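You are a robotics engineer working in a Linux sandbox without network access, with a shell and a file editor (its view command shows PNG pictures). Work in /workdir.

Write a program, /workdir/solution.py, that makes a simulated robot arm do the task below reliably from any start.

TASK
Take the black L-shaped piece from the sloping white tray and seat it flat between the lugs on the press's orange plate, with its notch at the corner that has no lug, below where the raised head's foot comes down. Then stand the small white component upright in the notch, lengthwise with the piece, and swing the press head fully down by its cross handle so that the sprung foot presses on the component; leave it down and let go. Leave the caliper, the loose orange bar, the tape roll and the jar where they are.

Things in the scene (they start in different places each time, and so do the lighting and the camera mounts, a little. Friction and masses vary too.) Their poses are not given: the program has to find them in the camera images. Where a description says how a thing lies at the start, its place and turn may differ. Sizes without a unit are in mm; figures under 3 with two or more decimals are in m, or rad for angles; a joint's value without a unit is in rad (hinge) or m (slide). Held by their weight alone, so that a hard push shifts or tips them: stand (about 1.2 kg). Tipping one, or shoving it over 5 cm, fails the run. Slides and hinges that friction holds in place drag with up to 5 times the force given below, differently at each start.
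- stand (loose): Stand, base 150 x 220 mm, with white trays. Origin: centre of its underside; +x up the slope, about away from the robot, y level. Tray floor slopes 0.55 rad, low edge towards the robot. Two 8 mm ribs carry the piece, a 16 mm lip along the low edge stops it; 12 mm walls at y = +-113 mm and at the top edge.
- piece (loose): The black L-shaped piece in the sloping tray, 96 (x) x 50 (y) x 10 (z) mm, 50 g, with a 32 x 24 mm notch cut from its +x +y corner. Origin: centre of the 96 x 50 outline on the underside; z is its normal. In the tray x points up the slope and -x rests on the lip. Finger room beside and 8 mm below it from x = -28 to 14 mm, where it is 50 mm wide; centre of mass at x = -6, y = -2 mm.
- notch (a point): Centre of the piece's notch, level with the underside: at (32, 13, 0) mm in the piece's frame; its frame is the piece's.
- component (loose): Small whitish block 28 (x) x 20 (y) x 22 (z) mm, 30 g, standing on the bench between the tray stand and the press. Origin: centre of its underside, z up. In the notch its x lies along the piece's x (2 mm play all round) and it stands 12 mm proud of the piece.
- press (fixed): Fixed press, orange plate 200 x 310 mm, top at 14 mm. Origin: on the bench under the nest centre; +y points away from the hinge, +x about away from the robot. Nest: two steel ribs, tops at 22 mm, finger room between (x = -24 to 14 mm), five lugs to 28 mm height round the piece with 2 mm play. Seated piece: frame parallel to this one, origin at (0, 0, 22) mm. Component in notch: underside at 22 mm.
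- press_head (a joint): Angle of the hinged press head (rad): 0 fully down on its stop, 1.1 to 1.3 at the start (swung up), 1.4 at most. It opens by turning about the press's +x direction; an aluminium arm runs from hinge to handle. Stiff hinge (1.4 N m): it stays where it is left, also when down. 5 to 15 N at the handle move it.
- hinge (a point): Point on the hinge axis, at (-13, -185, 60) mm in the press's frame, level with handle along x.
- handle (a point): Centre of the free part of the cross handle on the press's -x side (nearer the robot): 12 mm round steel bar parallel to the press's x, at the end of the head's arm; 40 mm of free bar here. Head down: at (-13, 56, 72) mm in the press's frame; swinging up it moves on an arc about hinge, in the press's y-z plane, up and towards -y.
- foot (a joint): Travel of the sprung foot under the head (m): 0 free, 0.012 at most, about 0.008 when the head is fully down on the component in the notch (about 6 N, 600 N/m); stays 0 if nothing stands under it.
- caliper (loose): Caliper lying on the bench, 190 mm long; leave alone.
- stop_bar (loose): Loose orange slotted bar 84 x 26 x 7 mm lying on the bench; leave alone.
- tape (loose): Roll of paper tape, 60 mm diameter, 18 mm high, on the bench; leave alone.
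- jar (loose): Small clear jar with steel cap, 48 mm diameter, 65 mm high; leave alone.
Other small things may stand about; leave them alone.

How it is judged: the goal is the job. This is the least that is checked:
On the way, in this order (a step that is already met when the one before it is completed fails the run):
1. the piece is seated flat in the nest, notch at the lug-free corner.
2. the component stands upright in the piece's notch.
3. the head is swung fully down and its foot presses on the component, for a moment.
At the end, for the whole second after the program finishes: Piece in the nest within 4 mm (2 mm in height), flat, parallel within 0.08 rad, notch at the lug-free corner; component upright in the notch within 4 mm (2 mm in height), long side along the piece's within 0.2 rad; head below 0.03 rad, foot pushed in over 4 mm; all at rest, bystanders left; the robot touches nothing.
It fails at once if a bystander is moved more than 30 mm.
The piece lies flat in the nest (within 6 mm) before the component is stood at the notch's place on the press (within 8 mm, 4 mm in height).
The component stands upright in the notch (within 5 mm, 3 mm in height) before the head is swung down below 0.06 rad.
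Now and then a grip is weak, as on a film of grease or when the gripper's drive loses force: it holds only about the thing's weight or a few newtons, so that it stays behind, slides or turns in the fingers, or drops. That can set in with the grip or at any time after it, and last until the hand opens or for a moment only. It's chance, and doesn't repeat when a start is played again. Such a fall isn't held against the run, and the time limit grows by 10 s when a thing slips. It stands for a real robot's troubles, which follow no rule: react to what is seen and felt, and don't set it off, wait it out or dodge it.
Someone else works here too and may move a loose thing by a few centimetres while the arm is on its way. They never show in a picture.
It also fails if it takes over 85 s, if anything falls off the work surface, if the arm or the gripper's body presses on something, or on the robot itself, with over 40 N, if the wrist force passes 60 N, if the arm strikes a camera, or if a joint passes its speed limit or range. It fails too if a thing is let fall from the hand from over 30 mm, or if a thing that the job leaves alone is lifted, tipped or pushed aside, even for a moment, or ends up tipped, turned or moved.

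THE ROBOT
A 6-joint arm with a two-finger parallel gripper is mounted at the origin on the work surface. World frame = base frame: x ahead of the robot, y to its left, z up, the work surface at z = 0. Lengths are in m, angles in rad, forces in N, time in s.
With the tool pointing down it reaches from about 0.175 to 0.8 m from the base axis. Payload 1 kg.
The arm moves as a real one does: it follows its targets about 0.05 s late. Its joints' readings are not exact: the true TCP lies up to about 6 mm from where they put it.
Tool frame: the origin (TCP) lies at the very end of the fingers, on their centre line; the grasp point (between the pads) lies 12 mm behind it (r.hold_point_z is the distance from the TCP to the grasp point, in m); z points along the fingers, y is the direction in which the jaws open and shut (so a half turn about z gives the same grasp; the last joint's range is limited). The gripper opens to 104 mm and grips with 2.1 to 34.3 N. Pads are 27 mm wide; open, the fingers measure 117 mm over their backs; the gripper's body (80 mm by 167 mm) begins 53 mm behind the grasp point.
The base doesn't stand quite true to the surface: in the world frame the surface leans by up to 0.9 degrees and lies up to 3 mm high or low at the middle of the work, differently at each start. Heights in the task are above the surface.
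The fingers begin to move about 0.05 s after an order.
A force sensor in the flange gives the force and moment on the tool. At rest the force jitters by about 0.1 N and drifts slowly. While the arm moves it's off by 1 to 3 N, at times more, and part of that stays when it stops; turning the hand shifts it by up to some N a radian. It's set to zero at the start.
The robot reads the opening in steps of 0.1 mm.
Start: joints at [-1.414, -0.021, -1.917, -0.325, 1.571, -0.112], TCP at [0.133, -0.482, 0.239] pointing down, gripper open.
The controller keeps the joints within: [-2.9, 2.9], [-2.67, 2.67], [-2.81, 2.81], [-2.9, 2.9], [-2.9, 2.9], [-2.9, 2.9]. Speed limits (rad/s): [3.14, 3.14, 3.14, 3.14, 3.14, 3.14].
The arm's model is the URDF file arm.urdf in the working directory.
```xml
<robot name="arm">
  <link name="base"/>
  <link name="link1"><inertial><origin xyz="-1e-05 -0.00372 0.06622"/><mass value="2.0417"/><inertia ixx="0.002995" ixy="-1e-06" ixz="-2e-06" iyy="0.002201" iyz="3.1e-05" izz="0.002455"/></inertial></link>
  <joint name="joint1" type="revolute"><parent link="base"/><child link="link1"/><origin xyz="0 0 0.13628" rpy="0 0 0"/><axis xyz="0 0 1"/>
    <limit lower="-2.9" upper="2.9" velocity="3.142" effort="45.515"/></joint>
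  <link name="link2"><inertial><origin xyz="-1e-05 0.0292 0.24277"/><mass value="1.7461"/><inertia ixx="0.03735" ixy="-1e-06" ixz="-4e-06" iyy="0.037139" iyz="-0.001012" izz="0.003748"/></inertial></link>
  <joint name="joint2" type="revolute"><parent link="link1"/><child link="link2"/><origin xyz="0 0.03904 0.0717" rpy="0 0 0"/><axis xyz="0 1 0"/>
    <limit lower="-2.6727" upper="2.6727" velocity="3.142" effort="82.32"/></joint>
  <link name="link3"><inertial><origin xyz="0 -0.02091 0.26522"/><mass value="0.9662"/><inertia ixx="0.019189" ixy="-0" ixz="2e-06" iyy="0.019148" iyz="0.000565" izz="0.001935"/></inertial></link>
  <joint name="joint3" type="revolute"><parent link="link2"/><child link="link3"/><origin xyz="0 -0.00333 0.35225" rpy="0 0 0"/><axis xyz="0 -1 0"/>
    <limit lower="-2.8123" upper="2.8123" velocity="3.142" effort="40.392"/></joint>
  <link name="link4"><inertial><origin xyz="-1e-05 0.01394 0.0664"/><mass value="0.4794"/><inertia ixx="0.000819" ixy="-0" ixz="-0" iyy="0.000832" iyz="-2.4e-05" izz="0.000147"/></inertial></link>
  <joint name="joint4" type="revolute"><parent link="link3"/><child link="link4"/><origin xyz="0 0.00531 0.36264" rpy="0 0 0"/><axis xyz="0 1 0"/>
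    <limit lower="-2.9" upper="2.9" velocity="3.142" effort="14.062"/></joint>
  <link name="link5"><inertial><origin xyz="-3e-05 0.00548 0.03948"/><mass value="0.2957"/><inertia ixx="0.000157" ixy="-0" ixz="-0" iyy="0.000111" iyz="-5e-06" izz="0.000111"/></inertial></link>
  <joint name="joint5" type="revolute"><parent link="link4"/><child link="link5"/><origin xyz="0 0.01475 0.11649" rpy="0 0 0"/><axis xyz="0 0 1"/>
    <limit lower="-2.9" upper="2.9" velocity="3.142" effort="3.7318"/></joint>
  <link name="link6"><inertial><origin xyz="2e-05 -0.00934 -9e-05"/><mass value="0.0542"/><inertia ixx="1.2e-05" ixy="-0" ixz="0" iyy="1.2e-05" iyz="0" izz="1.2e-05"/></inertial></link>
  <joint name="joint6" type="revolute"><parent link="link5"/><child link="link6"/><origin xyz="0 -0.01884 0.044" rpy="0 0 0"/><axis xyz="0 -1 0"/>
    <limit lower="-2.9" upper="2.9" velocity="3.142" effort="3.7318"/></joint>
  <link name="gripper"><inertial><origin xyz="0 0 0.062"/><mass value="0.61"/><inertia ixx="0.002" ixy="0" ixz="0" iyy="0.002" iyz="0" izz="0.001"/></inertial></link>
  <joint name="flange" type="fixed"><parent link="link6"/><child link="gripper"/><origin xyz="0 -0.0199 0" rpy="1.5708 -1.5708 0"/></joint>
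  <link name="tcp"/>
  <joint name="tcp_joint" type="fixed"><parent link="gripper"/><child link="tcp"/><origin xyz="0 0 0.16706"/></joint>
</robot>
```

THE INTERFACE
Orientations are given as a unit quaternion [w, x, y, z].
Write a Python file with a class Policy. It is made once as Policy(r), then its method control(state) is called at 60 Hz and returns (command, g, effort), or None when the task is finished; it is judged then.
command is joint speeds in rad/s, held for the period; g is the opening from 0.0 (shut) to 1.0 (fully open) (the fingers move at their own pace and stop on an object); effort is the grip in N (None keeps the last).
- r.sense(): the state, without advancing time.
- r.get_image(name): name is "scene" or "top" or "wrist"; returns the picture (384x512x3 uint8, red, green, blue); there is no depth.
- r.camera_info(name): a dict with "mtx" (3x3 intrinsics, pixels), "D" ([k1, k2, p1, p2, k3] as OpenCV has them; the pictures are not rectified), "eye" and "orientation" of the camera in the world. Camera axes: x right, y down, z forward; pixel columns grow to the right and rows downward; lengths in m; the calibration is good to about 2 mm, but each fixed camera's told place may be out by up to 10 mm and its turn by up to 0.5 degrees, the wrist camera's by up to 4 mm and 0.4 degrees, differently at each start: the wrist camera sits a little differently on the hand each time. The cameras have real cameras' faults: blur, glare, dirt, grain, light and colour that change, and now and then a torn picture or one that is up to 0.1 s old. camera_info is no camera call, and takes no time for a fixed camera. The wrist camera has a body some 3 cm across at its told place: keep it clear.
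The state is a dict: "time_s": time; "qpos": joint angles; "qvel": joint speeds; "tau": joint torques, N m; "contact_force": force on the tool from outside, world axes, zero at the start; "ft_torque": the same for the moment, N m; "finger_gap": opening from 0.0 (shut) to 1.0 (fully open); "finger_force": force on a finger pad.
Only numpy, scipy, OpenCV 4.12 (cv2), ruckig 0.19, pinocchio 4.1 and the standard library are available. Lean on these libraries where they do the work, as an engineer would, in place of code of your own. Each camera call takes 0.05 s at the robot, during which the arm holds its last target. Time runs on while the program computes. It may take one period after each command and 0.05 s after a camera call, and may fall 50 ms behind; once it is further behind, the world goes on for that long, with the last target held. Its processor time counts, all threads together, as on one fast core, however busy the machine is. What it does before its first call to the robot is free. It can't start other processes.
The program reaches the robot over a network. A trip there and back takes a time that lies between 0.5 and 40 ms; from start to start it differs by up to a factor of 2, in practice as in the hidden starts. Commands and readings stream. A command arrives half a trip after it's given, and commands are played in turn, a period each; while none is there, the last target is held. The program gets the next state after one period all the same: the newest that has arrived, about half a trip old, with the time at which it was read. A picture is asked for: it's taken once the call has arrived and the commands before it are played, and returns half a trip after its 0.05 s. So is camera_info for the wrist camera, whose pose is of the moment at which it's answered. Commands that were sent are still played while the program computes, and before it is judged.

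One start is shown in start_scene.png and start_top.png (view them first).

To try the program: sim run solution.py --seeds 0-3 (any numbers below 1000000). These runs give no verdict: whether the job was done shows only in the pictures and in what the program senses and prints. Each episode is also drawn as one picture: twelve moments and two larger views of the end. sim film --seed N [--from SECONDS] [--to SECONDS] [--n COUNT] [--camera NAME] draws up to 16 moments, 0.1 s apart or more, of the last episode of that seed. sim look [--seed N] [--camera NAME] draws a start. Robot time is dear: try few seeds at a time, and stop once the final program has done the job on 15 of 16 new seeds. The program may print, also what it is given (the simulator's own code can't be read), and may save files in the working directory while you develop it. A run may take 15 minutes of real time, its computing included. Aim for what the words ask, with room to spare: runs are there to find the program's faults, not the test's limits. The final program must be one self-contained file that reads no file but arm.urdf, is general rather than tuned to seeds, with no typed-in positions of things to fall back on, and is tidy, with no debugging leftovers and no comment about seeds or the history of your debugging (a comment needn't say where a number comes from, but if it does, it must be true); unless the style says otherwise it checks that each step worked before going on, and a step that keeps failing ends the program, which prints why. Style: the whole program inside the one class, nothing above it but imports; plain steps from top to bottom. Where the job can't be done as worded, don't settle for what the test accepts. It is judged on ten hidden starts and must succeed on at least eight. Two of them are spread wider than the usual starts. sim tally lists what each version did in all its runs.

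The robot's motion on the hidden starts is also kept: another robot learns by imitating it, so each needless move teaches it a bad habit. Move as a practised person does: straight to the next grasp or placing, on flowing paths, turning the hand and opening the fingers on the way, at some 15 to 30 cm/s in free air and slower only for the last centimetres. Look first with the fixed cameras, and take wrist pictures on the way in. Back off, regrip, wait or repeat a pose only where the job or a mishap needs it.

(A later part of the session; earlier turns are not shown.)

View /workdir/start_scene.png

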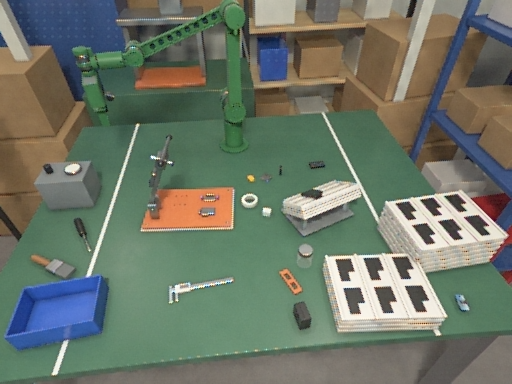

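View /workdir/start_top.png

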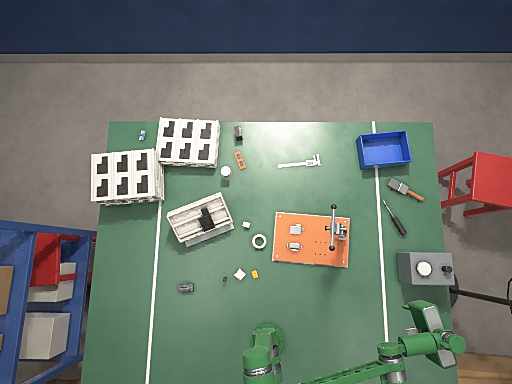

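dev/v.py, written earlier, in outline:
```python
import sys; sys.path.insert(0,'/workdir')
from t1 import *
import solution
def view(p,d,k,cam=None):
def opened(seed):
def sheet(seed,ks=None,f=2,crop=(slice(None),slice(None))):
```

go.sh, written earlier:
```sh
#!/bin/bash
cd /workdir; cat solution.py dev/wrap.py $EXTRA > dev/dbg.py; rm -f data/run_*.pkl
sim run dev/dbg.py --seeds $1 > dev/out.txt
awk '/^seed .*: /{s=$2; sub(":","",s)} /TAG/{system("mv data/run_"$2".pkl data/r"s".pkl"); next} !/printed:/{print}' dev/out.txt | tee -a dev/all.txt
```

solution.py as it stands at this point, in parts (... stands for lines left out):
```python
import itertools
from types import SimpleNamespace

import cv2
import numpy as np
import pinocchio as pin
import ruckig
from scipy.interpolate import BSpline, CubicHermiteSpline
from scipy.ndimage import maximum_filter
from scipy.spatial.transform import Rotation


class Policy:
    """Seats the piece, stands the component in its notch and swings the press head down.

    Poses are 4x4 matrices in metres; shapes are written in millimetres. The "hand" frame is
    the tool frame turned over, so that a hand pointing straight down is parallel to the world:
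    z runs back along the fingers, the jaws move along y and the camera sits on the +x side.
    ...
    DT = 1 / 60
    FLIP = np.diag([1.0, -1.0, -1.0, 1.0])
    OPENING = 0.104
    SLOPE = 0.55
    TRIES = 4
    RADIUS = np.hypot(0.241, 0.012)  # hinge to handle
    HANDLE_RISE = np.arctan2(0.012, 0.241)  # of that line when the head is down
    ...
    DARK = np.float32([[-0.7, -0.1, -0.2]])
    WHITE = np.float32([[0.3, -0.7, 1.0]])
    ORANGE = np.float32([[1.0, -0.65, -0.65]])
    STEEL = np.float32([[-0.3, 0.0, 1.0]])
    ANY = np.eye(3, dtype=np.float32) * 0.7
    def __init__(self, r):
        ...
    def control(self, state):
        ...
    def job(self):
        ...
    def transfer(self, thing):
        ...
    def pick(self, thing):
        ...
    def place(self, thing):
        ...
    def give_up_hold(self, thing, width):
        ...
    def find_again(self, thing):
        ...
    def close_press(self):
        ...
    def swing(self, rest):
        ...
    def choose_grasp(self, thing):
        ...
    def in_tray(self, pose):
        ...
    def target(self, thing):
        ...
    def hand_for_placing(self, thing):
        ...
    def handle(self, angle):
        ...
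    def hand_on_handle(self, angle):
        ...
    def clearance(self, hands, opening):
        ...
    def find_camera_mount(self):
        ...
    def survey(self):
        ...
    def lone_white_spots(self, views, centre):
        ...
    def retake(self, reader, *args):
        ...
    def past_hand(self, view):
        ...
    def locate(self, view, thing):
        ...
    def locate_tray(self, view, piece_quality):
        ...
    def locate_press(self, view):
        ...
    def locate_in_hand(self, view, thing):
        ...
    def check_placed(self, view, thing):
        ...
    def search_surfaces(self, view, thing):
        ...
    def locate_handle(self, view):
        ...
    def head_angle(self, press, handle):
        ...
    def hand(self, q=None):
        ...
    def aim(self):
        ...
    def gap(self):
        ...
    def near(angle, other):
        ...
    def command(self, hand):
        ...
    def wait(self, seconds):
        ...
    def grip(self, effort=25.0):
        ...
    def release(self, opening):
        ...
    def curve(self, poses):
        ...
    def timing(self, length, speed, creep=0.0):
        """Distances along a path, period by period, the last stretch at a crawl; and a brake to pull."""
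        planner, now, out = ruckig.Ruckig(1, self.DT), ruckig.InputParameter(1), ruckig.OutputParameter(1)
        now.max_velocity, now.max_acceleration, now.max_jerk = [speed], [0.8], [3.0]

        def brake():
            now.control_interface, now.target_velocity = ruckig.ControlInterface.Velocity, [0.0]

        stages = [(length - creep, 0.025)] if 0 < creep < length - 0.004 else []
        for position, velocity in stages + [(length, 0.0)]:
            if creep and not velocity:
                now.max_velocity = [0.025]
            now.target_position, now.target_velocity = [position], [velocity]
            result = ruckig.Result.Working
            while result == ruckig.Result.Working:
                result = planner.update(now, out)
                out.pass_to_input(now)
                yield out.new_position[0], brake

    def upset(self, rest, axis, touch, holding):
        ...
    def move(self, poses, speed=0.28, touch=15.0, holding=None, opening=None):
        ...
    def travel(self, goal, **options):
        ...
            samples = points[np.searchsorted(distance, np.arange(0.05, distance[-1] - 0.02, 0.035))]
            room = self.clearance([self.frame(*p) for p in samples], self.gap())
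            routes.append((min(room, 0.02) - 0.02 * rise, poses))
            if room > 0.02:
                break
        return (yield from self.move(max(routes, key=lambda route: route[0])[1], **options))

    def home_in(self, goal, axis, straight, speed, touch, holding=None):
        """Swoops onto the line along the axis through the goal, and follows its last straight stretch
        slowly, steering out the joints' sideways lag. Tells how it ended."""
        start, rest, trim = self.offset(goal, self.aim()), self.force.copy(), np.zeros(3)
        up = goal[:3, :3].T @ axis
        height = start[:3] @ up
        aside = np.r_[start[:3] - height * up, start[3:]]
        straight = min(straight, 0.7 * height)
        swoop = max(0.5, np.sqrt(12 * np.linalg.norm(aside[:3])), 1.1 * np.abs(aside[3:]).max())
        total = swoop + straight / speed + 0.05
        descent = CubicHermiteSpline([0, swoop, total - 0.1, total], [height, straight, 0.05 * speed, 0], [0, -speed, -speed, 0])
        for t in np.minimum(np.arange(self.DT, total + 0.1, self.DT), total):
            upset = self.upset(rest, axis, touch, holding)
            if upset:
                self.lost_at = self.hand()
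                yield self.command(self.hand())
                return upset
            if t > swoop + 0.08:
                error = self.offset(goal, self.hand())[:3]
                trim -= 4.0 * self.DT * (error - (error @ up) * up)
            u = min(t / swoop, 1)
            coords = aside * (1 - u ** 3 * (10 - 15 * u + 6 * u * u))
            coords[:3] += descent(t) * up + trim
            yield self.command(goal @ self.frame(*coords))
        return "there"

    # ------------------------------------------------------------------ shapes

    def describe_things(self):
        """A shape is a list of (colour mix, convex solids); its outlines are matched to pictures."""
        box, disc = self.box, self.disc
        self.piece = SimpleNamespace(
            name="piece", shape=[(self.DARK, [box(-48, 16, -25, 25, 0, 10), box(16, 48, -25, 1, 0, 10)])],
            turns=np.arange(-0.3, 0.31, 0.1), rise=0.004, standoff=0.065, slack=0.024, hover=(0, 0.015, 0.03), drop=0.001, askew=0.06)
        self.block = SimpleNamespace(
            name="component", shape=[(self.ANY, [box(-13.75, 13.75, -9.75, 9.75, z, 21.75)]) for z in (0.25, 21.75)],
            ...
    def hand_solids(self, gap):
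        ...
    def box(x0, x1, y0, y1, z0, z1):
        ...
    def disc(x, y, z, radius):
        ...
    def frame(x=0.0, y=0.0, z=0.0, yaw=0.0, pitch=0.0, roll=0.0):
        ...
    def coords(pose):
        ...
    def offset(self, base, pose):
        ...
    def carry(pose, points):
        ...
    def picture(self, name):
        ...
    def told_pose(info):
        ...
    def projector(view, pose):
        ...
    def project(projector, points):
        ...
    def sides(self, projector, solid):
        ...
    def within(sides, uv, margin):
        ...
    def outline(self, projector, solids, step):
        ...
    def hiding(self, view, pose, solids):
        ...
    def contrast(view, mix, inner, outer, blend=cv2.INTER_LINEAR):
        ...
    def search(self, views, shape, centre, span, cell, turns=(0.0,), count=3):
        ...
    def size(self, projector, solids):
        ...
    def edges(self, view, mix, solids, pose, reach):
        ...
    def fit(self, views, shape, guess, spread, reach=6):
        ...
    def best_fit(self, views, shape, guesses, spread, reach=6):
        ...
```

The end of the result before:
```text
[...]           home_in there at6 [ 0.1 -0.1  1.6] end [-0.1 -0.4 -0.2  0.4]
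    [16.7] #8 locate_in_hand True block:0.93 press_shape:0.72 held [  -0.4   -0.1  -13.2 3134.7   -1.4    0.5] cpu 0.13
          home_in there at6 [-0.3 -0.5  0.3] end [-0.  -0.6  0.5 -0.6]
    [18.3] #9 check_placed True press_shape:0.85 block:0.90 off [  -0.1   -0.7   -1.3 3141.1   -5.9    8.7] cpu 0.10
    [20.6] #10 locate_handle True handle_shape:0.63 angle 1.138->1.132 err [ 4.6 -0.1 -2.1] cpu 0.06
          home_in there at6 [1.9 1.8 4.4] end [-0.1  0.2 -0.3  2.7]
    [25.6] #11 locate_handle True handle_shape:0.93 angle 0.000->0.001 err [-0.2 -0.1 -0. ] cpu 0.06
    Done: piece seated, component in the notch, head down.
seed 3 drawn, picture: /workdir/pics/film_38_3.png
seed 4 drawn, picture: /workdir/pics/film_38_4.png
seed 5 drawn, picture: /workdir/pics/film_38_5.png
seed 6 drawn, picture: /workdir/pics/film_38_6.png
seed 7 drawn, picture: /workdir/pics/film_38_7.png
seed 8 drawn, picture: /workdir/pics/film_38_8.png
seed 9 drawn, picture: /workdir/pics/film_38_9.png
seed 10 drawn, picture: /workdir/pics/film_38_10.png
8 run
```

```bash
cd /workdir/dev; cat > a6.py <<'E'
from v import *
P=[]
for s,t0,t1 in ((4,11.2,13),(6,17.2,19.1),(3,12,13.9),(10,7.7,9.5),(5,7.8,9.6),(9,3.7,5.4)):
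    p,d=opened(s); L=d['log']; t=np.linspace(t0,t1,200); L=np.array([np.interp(t,L[:,0],c) for c in L.T]).T
    E=p.hand(L[-25,1:7]); C=np.array([p.offset(E,p.hand(q)) for q in L[:,1:7]])*1000; Mq=np.array([p.offset(E,p.hand(q)) for q in L[:,7:13]])*1000
    P+=[(f's{s} x cmd,meas; y cmd,meas; z/4',np.c_[C[:,0],Mq[:,0],C[:,1],Mq[:,1],Mq[:,2]/4].clip(-6,8)),('qerr mrad',((L[:,7:13]-L[:,1:7])*1000).clip(-12,12))]
plot('a',np.linspace(0,1.8,200),P[0::2],900,270); plot('b',np.linspace(0,1.8,200),P[1::2],900,270)
cv2.imwrite('dev/a.png',np.hstack([cv2.imread('dev/a.png'),cv2.imread('dev/b.png')]))
E
python a6.py
```

View /workdir/dev/a.png

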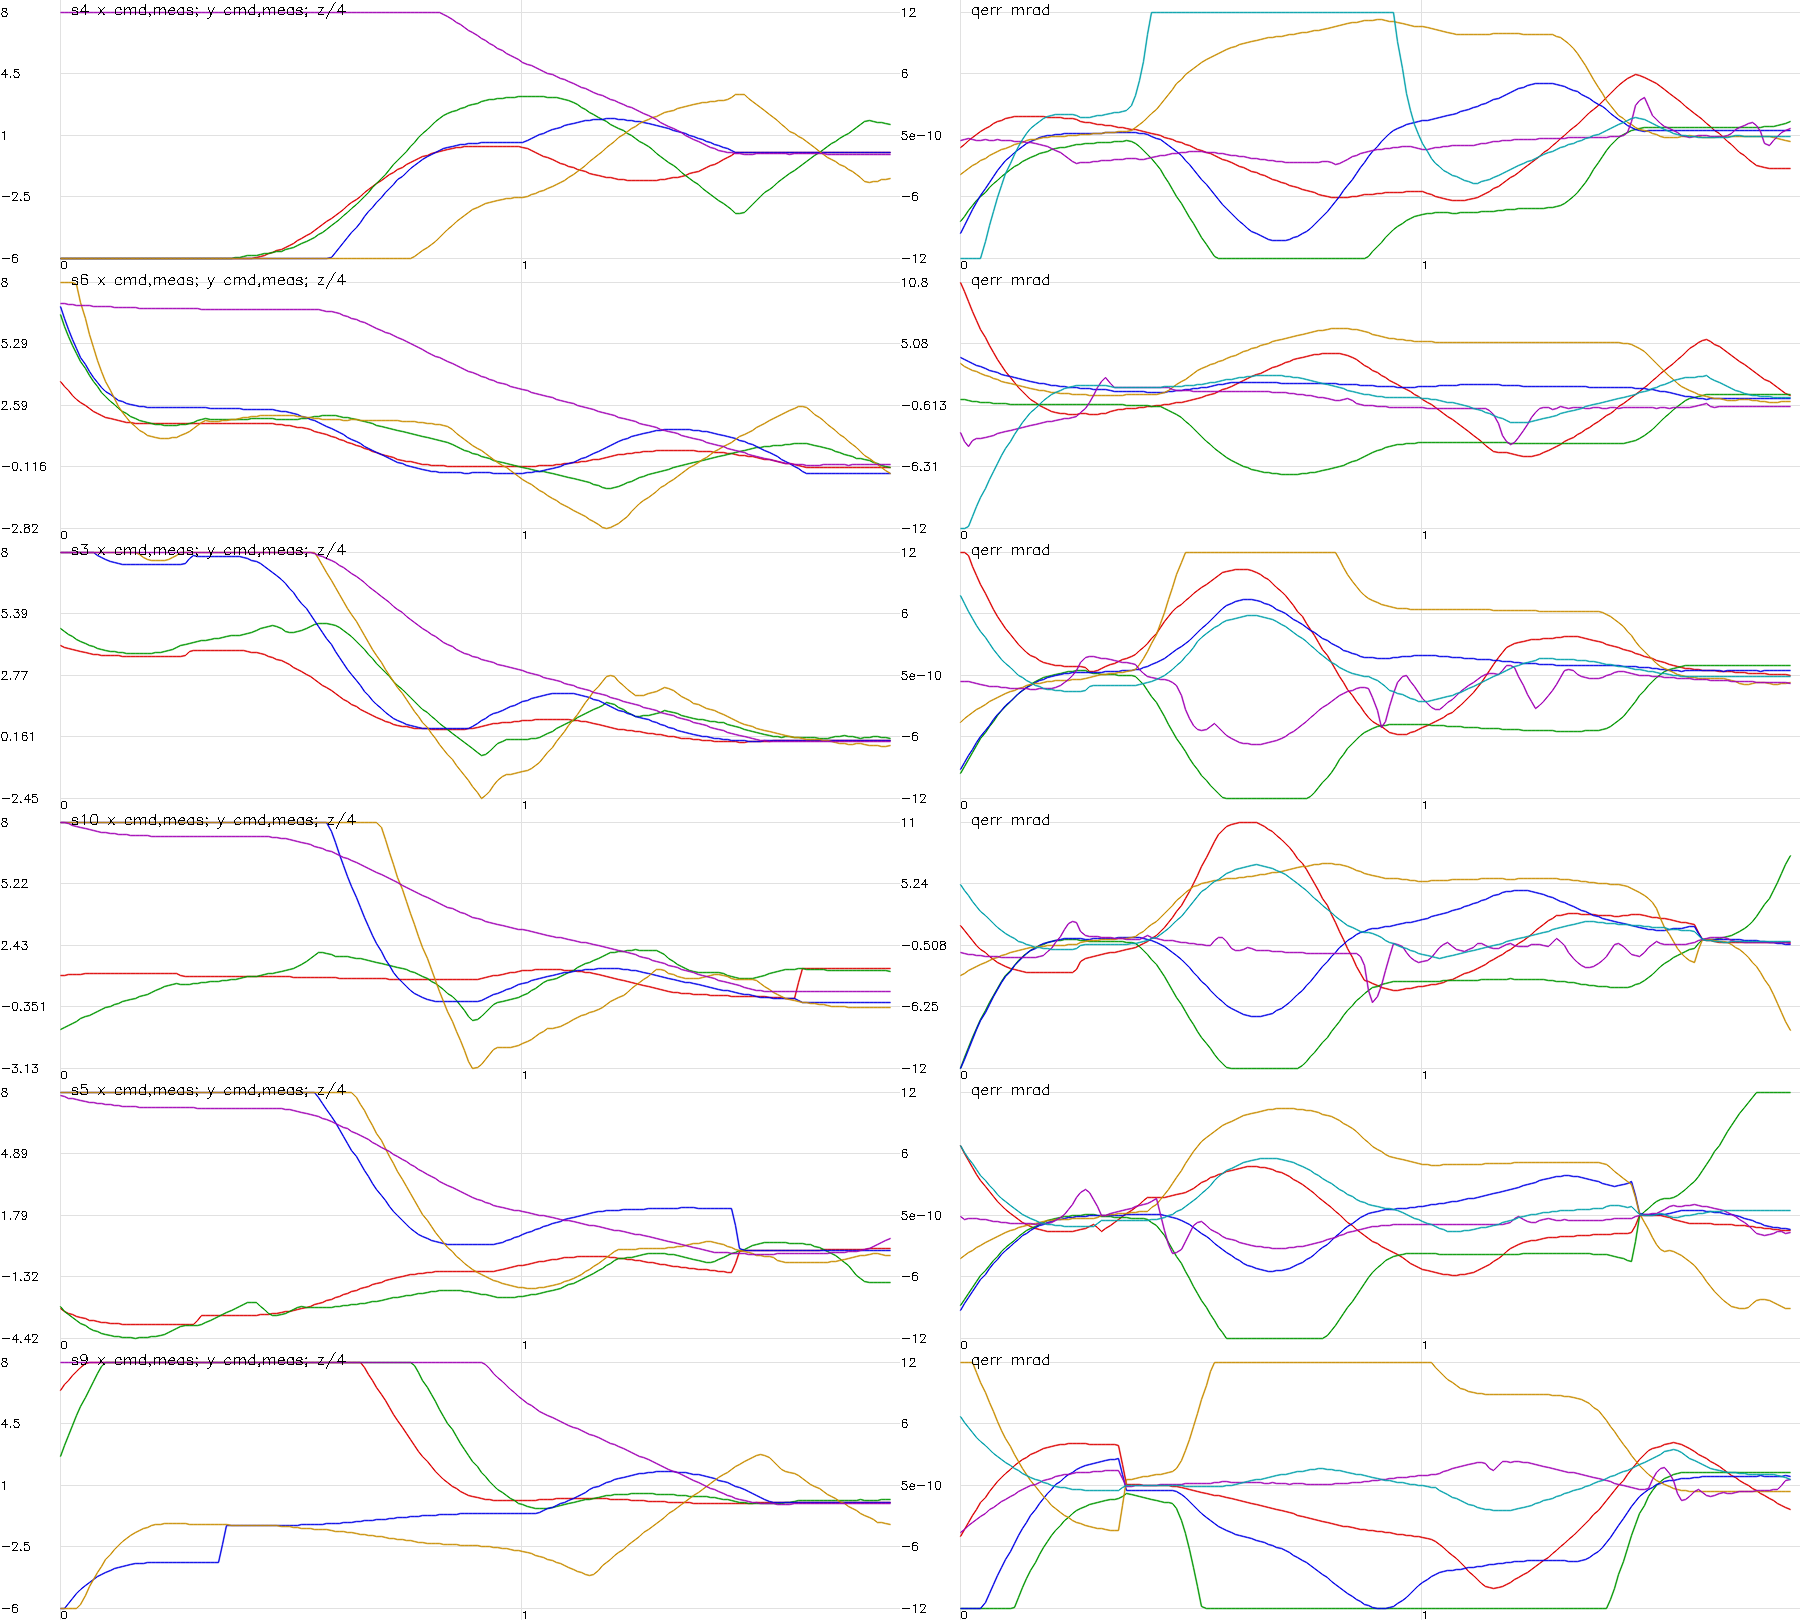

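```bash
cd /workdir/dev; cat > a7.py <<'E'
from v import *
import sys
for s in map(int,sys.argv[1:]):
    p,d=opened(s); L=d['log']; F=[f for f in d['fits'] if f.get('reader')=='locate_in_hand' and f['name']=='piece']
    for k in sorted({f['k'] for f in F}):
        f=[f for f in F if f['k']==k][0]; pr=[g for g in d['fits'] if g['k']==k and g['name']=='press_shape'][0]['pose']
        v=view(p,d,k); near=p.hiding(v,v.hand,p.hand_solids(.05)[:3]); o=[]
        for mix in (p.DARK,p.ANY):
            T,q=p.fit([near],[(mix,p.piece.shape[0][1])],f['guess'],[.003,.002,.004,.004,.004,.02],4); o+=[(p.offset(v.hand,T)*1000)[:3].round(1),round(q,2)]
        t=d['pics'][k][2]; W=L[(L[:,0]>t+.6)&(L[:,0]<t+1.75)]; z=np.array([p.offset(pr,p.hand(q))[2] for q in W[:,7:13]])*1000; Fz=W[:,15]-np.median(W[:20,15])
        i=np.argmax(Fz>1.5) if Fz.max()>2.2 else None
        print(s,k,'prior',(p.offset(v.hand,f['guess'])*1000)[:3].round(1),'used',(p.offset(v.hand,f['pose'])*1000)[:3].round(1),'free',*o,'22-zmin %.1f'%(22-z.min()),'maxF %.1f'%Fz.max(),'22-onset',None if i is None else round(22-z[i-1],1))
E
python a7.py 3 4 5 6 7 8 9 10
```

```text
3 5 prior [ 5.5 -0.   3.9] used [ 5.1 -0.2  4.2] free [ 5.1 -0.2  4.3] 0.72 [ 5.4 -0.3  4.8] 0.74 22-zmin 4.5 maxF 1.2 22-onset None
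4 4 prior [5.6 0.  4. ] used [4.6 0.2 3. ] free [4.4 0.2 2.5] 0.83 [4.3 0.2 2.4] 0.84 22-zmin 3.4 maxF 1.3 22-onset None
5 4 prior [5.4 0.  3.8] used [3.9 0.1 2.3] free [3.6 0.2 1.3] 0.77 [3.6 0.2 1.4] 0.78 22-zmin -1.8 maxF 5.8 22-onset -2.4
5 5 prior [3.9 0.1 2.3] used [3.7 0.1 1.9] free [3.6 0.1 1.8] 0.73 [3.7 0.1 1.8] 0.76 22-zmin 1.9 maxF 0.8 22-onset None
6 4 prior [5.4 0.  4. ] used [ 4.2 -0.2  2.8] free [ 3.6  0.2 -0.1] 0.82 [ 3.6  0.2 -0.2] 0.79 22-zmin 1.3 maxF 11.1 22-onset 0.9
6 5 prior [ 4.2 -0.2  2.8] used [ 4.  -0.1  1.9] free [ 3.5  0.2 -0.4] 0.73 [ 3.4  0.2 -0.7] 0.74 22-zmin 2.0 maxF 2.5 22-onset 0.9
7 4 prior [5.4 0.  3.7] used [ 4.7 -0.   2.8] free [4.5 0.1 2.4] 0.77 [4.5 0.1 2.3] 0.74 22-zmin 2.2 maxF 6.7 22-onset 1.6
8 4 prior [5.5 0.  3.9] used [3.6 0.1 2.4] free [3.1 0.4 0.8] 0.82 [ 6.1 -0.3  4.6] 0.76 22-zmin 2.7 maxF 0.9 22-onset None
9 4 prior [ 5.5 -0.   3.8] used [ 5.  -0.2  4.2] free [ 5.  -0.2  4.3] 0.74 [ 5.1 -0.2  4.3] 0.76 22-zmin 3.1 maxF 5.7 22-onset 3.0
9 5 prior [ 5.  -0.2  4.2] used [3.8 0.  3.3] free [3.5 0.1 2.4] 0.66 [ 5.2 -0.3  4.5] 0.74 22-zmin 3.0 maxF 1.0 22-onset None
10 4 prior [5.4 0.  3.9] used [ 4.7 -0.2  3.2] free [ 2.8  0.4 -0.1] 0.78 [ 4.7 -0.3  3.1] 0.81 22-zmin 1.9 maxF 4.3 22-onset 1.7
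10 5 prior [ 4.7 -0.2  3.2] used [3.3 0.  2. ] free [2.9 0.3 0.5] 0.68 [ 4.9 -0.1  2.5] 0.69 22-zmin 1.8 maxF 1.1 22-onset None
```

```bash
cd /workdir; python - <<'E'
s=open('solution.py').read()
def sub(a,b,new):
    global s
    i=s.index(a); j=s.index(b,i); s=s[:i]+new+s[j:]
sub("    def home_in(","    # ------------------------------------------------------------------ shapes",'''    def home_in(self, goal, axis, straight, speed, touch, holding=None):
        """Swoops onto the line along the axis through the goal and follows its last straight stretch
        slowly. Tells how it ended."""
        start, rest = self.offset(goal, self.aim()), self.force.copy()
        up = goal[:3, :3].T @ axis
        height = start[:3] @ up
        aside = np.r_[start[:3] - height * up, start[3:]]
        straight = min(straight, 0.7 * height)
        swoop = max(0.5, np.sqrt(12 * np.linalg.norm(aside[:3])), 1.1 * np.abs(aside[3:]).max())
        total = swoop + straight / speed + 0.05
        descent = CubicHermiteSpline([0, swoop, total - 0.1, total], [height, straight, 0.05 * speed, 0], [0, -speed, -speed, 0])
        outward = np.r_[goal[:2, 3], 0] / np.hypot(*goal[:2, 3])
        drift = 0.0
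        for t in np.minimum(np.arange(self.DT, total + 0.1, self.DT), total):
            upset = self.upset(rest, axis, touch, holding)
            if upset:
                self.lost_at = self.hand()
                yield self.command(self.hand())
                return upset
            coords = aside * (1 - betainc(3, 5, min(t / (swoop + 0.25), 1)))
            coords[:3] += descent(t) * up
            hand = goal @ self.frame(*coords)
            # The base joint coasts about in its play; a slight swing of the wrist takes that out at the fingertips.
            play = self.state["qpos"][0] + 0.08 * self.state["qvel"][0] - self.q[0]
            drift += 0.35 * (min(t / swoop, 1) ** 2 * np.clip(play, -0.006, 0.006) * np.hypot(*goal[:2, 3]) - drift)
            hand[:3, :3] = pin.exp3(-drift / 0.187 * outward) @ hand[:3, :3]
            hand[:3, 3] -= drift * np.cross([0, 0, 1], outward)
            yield self.command(hand)
        return "there"

''')
s=s.replace("import Rotation\n","import Rotation\nfrom scipy.special import betainc\n").replace("[0.8], [3.0]","[0.8], [2.6]")
open('solution.py','w').write(s)
E
cat > dev/x1.py <<'E'

_Q=Policy
class Policy(_Q):
    def probe(s,v,tag):
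        near=s.hiding(v,v.hand,s.hand_solids(s.gap())[:3]); g=s.piece.pose if tag!='lifted' else v.hand@s.piece.held
        T,q=s.fit([near],s.piece.shape,g,[.003,.002,.004,.004,.004,.02],4)
        tr=s.stand@s.tray_in_stand; T2,q2=s.fit([s.hiding(s.past_hand(v),T,s.piece.shape[0][1])],s.tray_shape,tr,[.004,.004,.004,.005,.005,.02])
        print(tag,'expected',(s.offset(v.hand,g)*1000).round(1),'seen',(s.offset(v.hand,T)*1000).round(1),round(q,2),'tray',(s.offset(tr,T2)*1000).round(1),round(q2,2)); return True
    def grip(s,*a):
        yield from s.retake(s.probe,'open'); yield from super().grip(*a); yield from s.retake(s.probe,'shut')
    def transfer(s,t):
        yield from s.pick(t); yield from s.place(t); raise RuntimeError('probe end')
E
EXTRA=dev/x1.py dev/go.sh 5-6;EXTRA=dev/x1.py dev/go.sh 10
```

```text
seed 5: ran (13.13 s)
  peaks (forces smoothed over 0.04 s; joint_speed as a share of its limit): {'wrist_N': 4.84, 'joint_speed': 0.23}
    [4.3] #3 locate True piece:0.99 tray_shape:0.78 moved [ -4.  13.   3. -14.  -1.   5.] cpu 0.21
          home_in there at6 [ 0.1  0.  -4. ] end [-0.2  0.1 -0.3 -2.1]
    open expected [ 5.5 -0.   3.7  1.8 -0.2 -1.5] seen [ 5.2 -0.5  4.   3.3  0.5 -1. ] 0.85 tray [-0.8 -0.1  0.  -0.8 -0.2 -0. ] 0.96
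    [5.5] #4 probe True piece:0.85 tray_shape:0.96 cpu 0.04
    shut expected [ 5.5  0.   3.7  1.3 -0.2 -1.3] seen [ 5.2 -0.2  3.9  2.   0.3 -1. ] 0.83 tray [-0.8 -0.1  0.  -0.7 -0.3 -0. ] 0.96
    [5.9] #5 probe True piece:0.83 tray_shape:0.96 cpu 0.05
    [8.6] #6 locate_in_hand True piece:0.75 press_shape:0.90 held [ 3.8 -0.3  1.7  1.7 -1.3 -3.7] cpu 0.13
          home_in touch at6 [ 0.3 -0.3 -1.6] end [ 0.8 -1.3  1.8 -6.3]
    piece: it touched down too high
    [10.5] #7 locate_in_hand True piece:0.66 press_shape:0.85 held [ 2.4 -0.1  0.4 -3.8 -3.8 -6.2] cpu 0.14
          home_in there at6 [ 0.2 -0.2 -2. ] end [ 0.5 -0.5  0.6 -1.1]
    [11.8] #8 check_placed True press_shape:0.83 piece:0.84 off [ 1.7 -0.7  0.7  3.1 -0.6 -1.9] cpu 0.15
    Stopped: probe end
seed 6: ran (15.49 s)
  peaks (forces smoothed over 0.04 s; joint_speed as a share of its limit): {'wrist_N': 5.33, 'joint_speed': 0.39}
    [4.5] #3 locate True piece:0.85 tray_shape:0.88 moved [ -2.   6.   3. -15.   5.   6.] cpu 0.19
          home_in there at6 [ 0.4 -0.  -4.1] end [ 0.1 -0.  -0.2 -5.1]
    open expected [ 5.5 -0.5  3.7  5.4 -3.6 -5. ] seen [ 3.9 -0.8  3.5  4.8 -3.7 -5. ] 0.83 tray [-0.5 -0.   0.   5.  -1.6 -0. ] 0.87
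    [5.7] #4 probe True piece:0.83 tray_shape:0.87 cpu 0.04
    shut expected [ 5.5 -0.5  3.7  4.9 -3.6 -4.9] seen [ 3.6  0.2  1.5 -4.1 -4.2 -5.4] 0.78 tray [-0.5 -0.1  0.1  4.9 -1.4 -0. ] 0.9
    [6.2] #5 probe True piece:0.78 tray_shape:0.90 cpu 0.04
    [9.3] #6 locate_in_hand True piece:0.69 press_shape:0.91 held [ 4.  -0.1  3.4  1.4 -3.5 -5.5] cpu 0.12
          home_in touch at6 [ 0.9 -0.4  0.7] end [ 2.  -1.3  4.3  0.5]
    piece: it touched down too high
    [11.1] #7 locate_in_hand True piece:0.68 press_shape:0.88 held [ 3.8 -0.1  2.8  0.5 -4.2 -6.6] cpu 0.13
          home_in touch at6 [ 0.9 -0.7 -0.2] end [ 1.7 -1.3  4.1  4.2]
    piece: it touched down too high
    [12.8] #8 locate_in_hand True piece:0.66 press_shape:0.86 held [ 3.7  0.   2.3 -0.4 -4.4 -7.7] cpu 0.12
          home_in touch at6 [ 0.5 -0.4 -0.3] end [ 1.2 -0.9  3.8  2.7]
    [14.2] #9 check_placed True press_shape:0.89 piece:0.66 off [ 2.5 -1.8  3.  12.5 -2.2  0.5] cpu 0.15
    Stopped: probe end
seed 5 drawn, picture: /workdir/pics/film_40_5.png
seed 6 drawn, picture: /workdir/pics/film_40_6.png
2 run
seed 10: ran (11.4 s)
  peaks (forces smoothed over 0.04 s; joint_speed as a share of its limit): {'wrist_N': 2.2, 'joint_speed': 0.34}
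    [4.1] #3 locate True piece:0.99 tray_shape:0.75 moved [-7.  2.  7. -7. -1. -1.] cpu 0.22
          home_in there at6 [ 0.4 -0.1 -3.7] end [ 0.1  0.  -0.2 -4.3]
    open expected [ 5.3 -0.1  3.7  4.3 -1.5 -3.5] seen [ 5.  -0.5  3.7  4.5 -1.2 -2.9] 0.95 tray [ 0.4 -0.1  0.1  0.1  3.5  0. ] 0.97
    [5.4] #4 probe True piece:0.95 tray_shape:0.97 cpu 0.05
    shut expected [ 5.3 -0.1  3.7  3.6 -1.5 -3.6] seen [ 5.1 -0.4  3.7  5.  -0.4 -3. ] 0.8 tray [ 0.4 -0.1  0.1  0.2  3.4  0. ] 0.98
    [5.8] #5 probe True piece:0.80 tray_shape:0.98 cpu 0.04
    [8.4] #6 locate_in_hand True piece:0.72 press_shape:0.82 held [ 4.6 -0.2  3.1  0.5 -0.2 -3.1] cpu 0.12
          home_in there at6 [ 0.4 -0.6  1.2] end [ 0.9 -0.8  1.2  0.2]
    [10.1] #7 check_placed True press_shape:0.87 piece:0.59 off [ 0.9 -0.9  0.3  2.9  0.3 -2.3] cpu 0.12
    Stopped: probe end
seed 10 drawn, picture: /workdir/pics/film_41_10.png
1 run
```

```bash
cd /workdir/dev; cat > a8.py <<'E'
from v import *
ims=[]
for s in (5,6,10):
    p,d=opened(s); row=[]
    H=[f for f in d['fits'] if f['k']==6 and f['name']=='piece'][0]; held=np.linalg.inv(H['hand'])@H['guess']
    top=[(0,[p.box(-48,16,-25,25,10,10),p.box(16,48,-25,1,10,10)])]
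    for k in (5,6,7):
        v=view(p,d,k); im=draw(p,v,[],5,.55)
        for sh,c in ((p.piece.shape,(255,0,0)),(top,(0,255,0))):
            for so in sh[0][1]:
                for u in p.project(p.projector(v,v.hand@held),so): cv2.circle(im,tuple(((u+.5)*5-.5).round().astype(int)),3,c,-1)
        row.append(im[640:1300,650:1400])
    ims+=row
save('a',grid(ims,3))
E
python a8.py
```

View /workdir/dev/a.png

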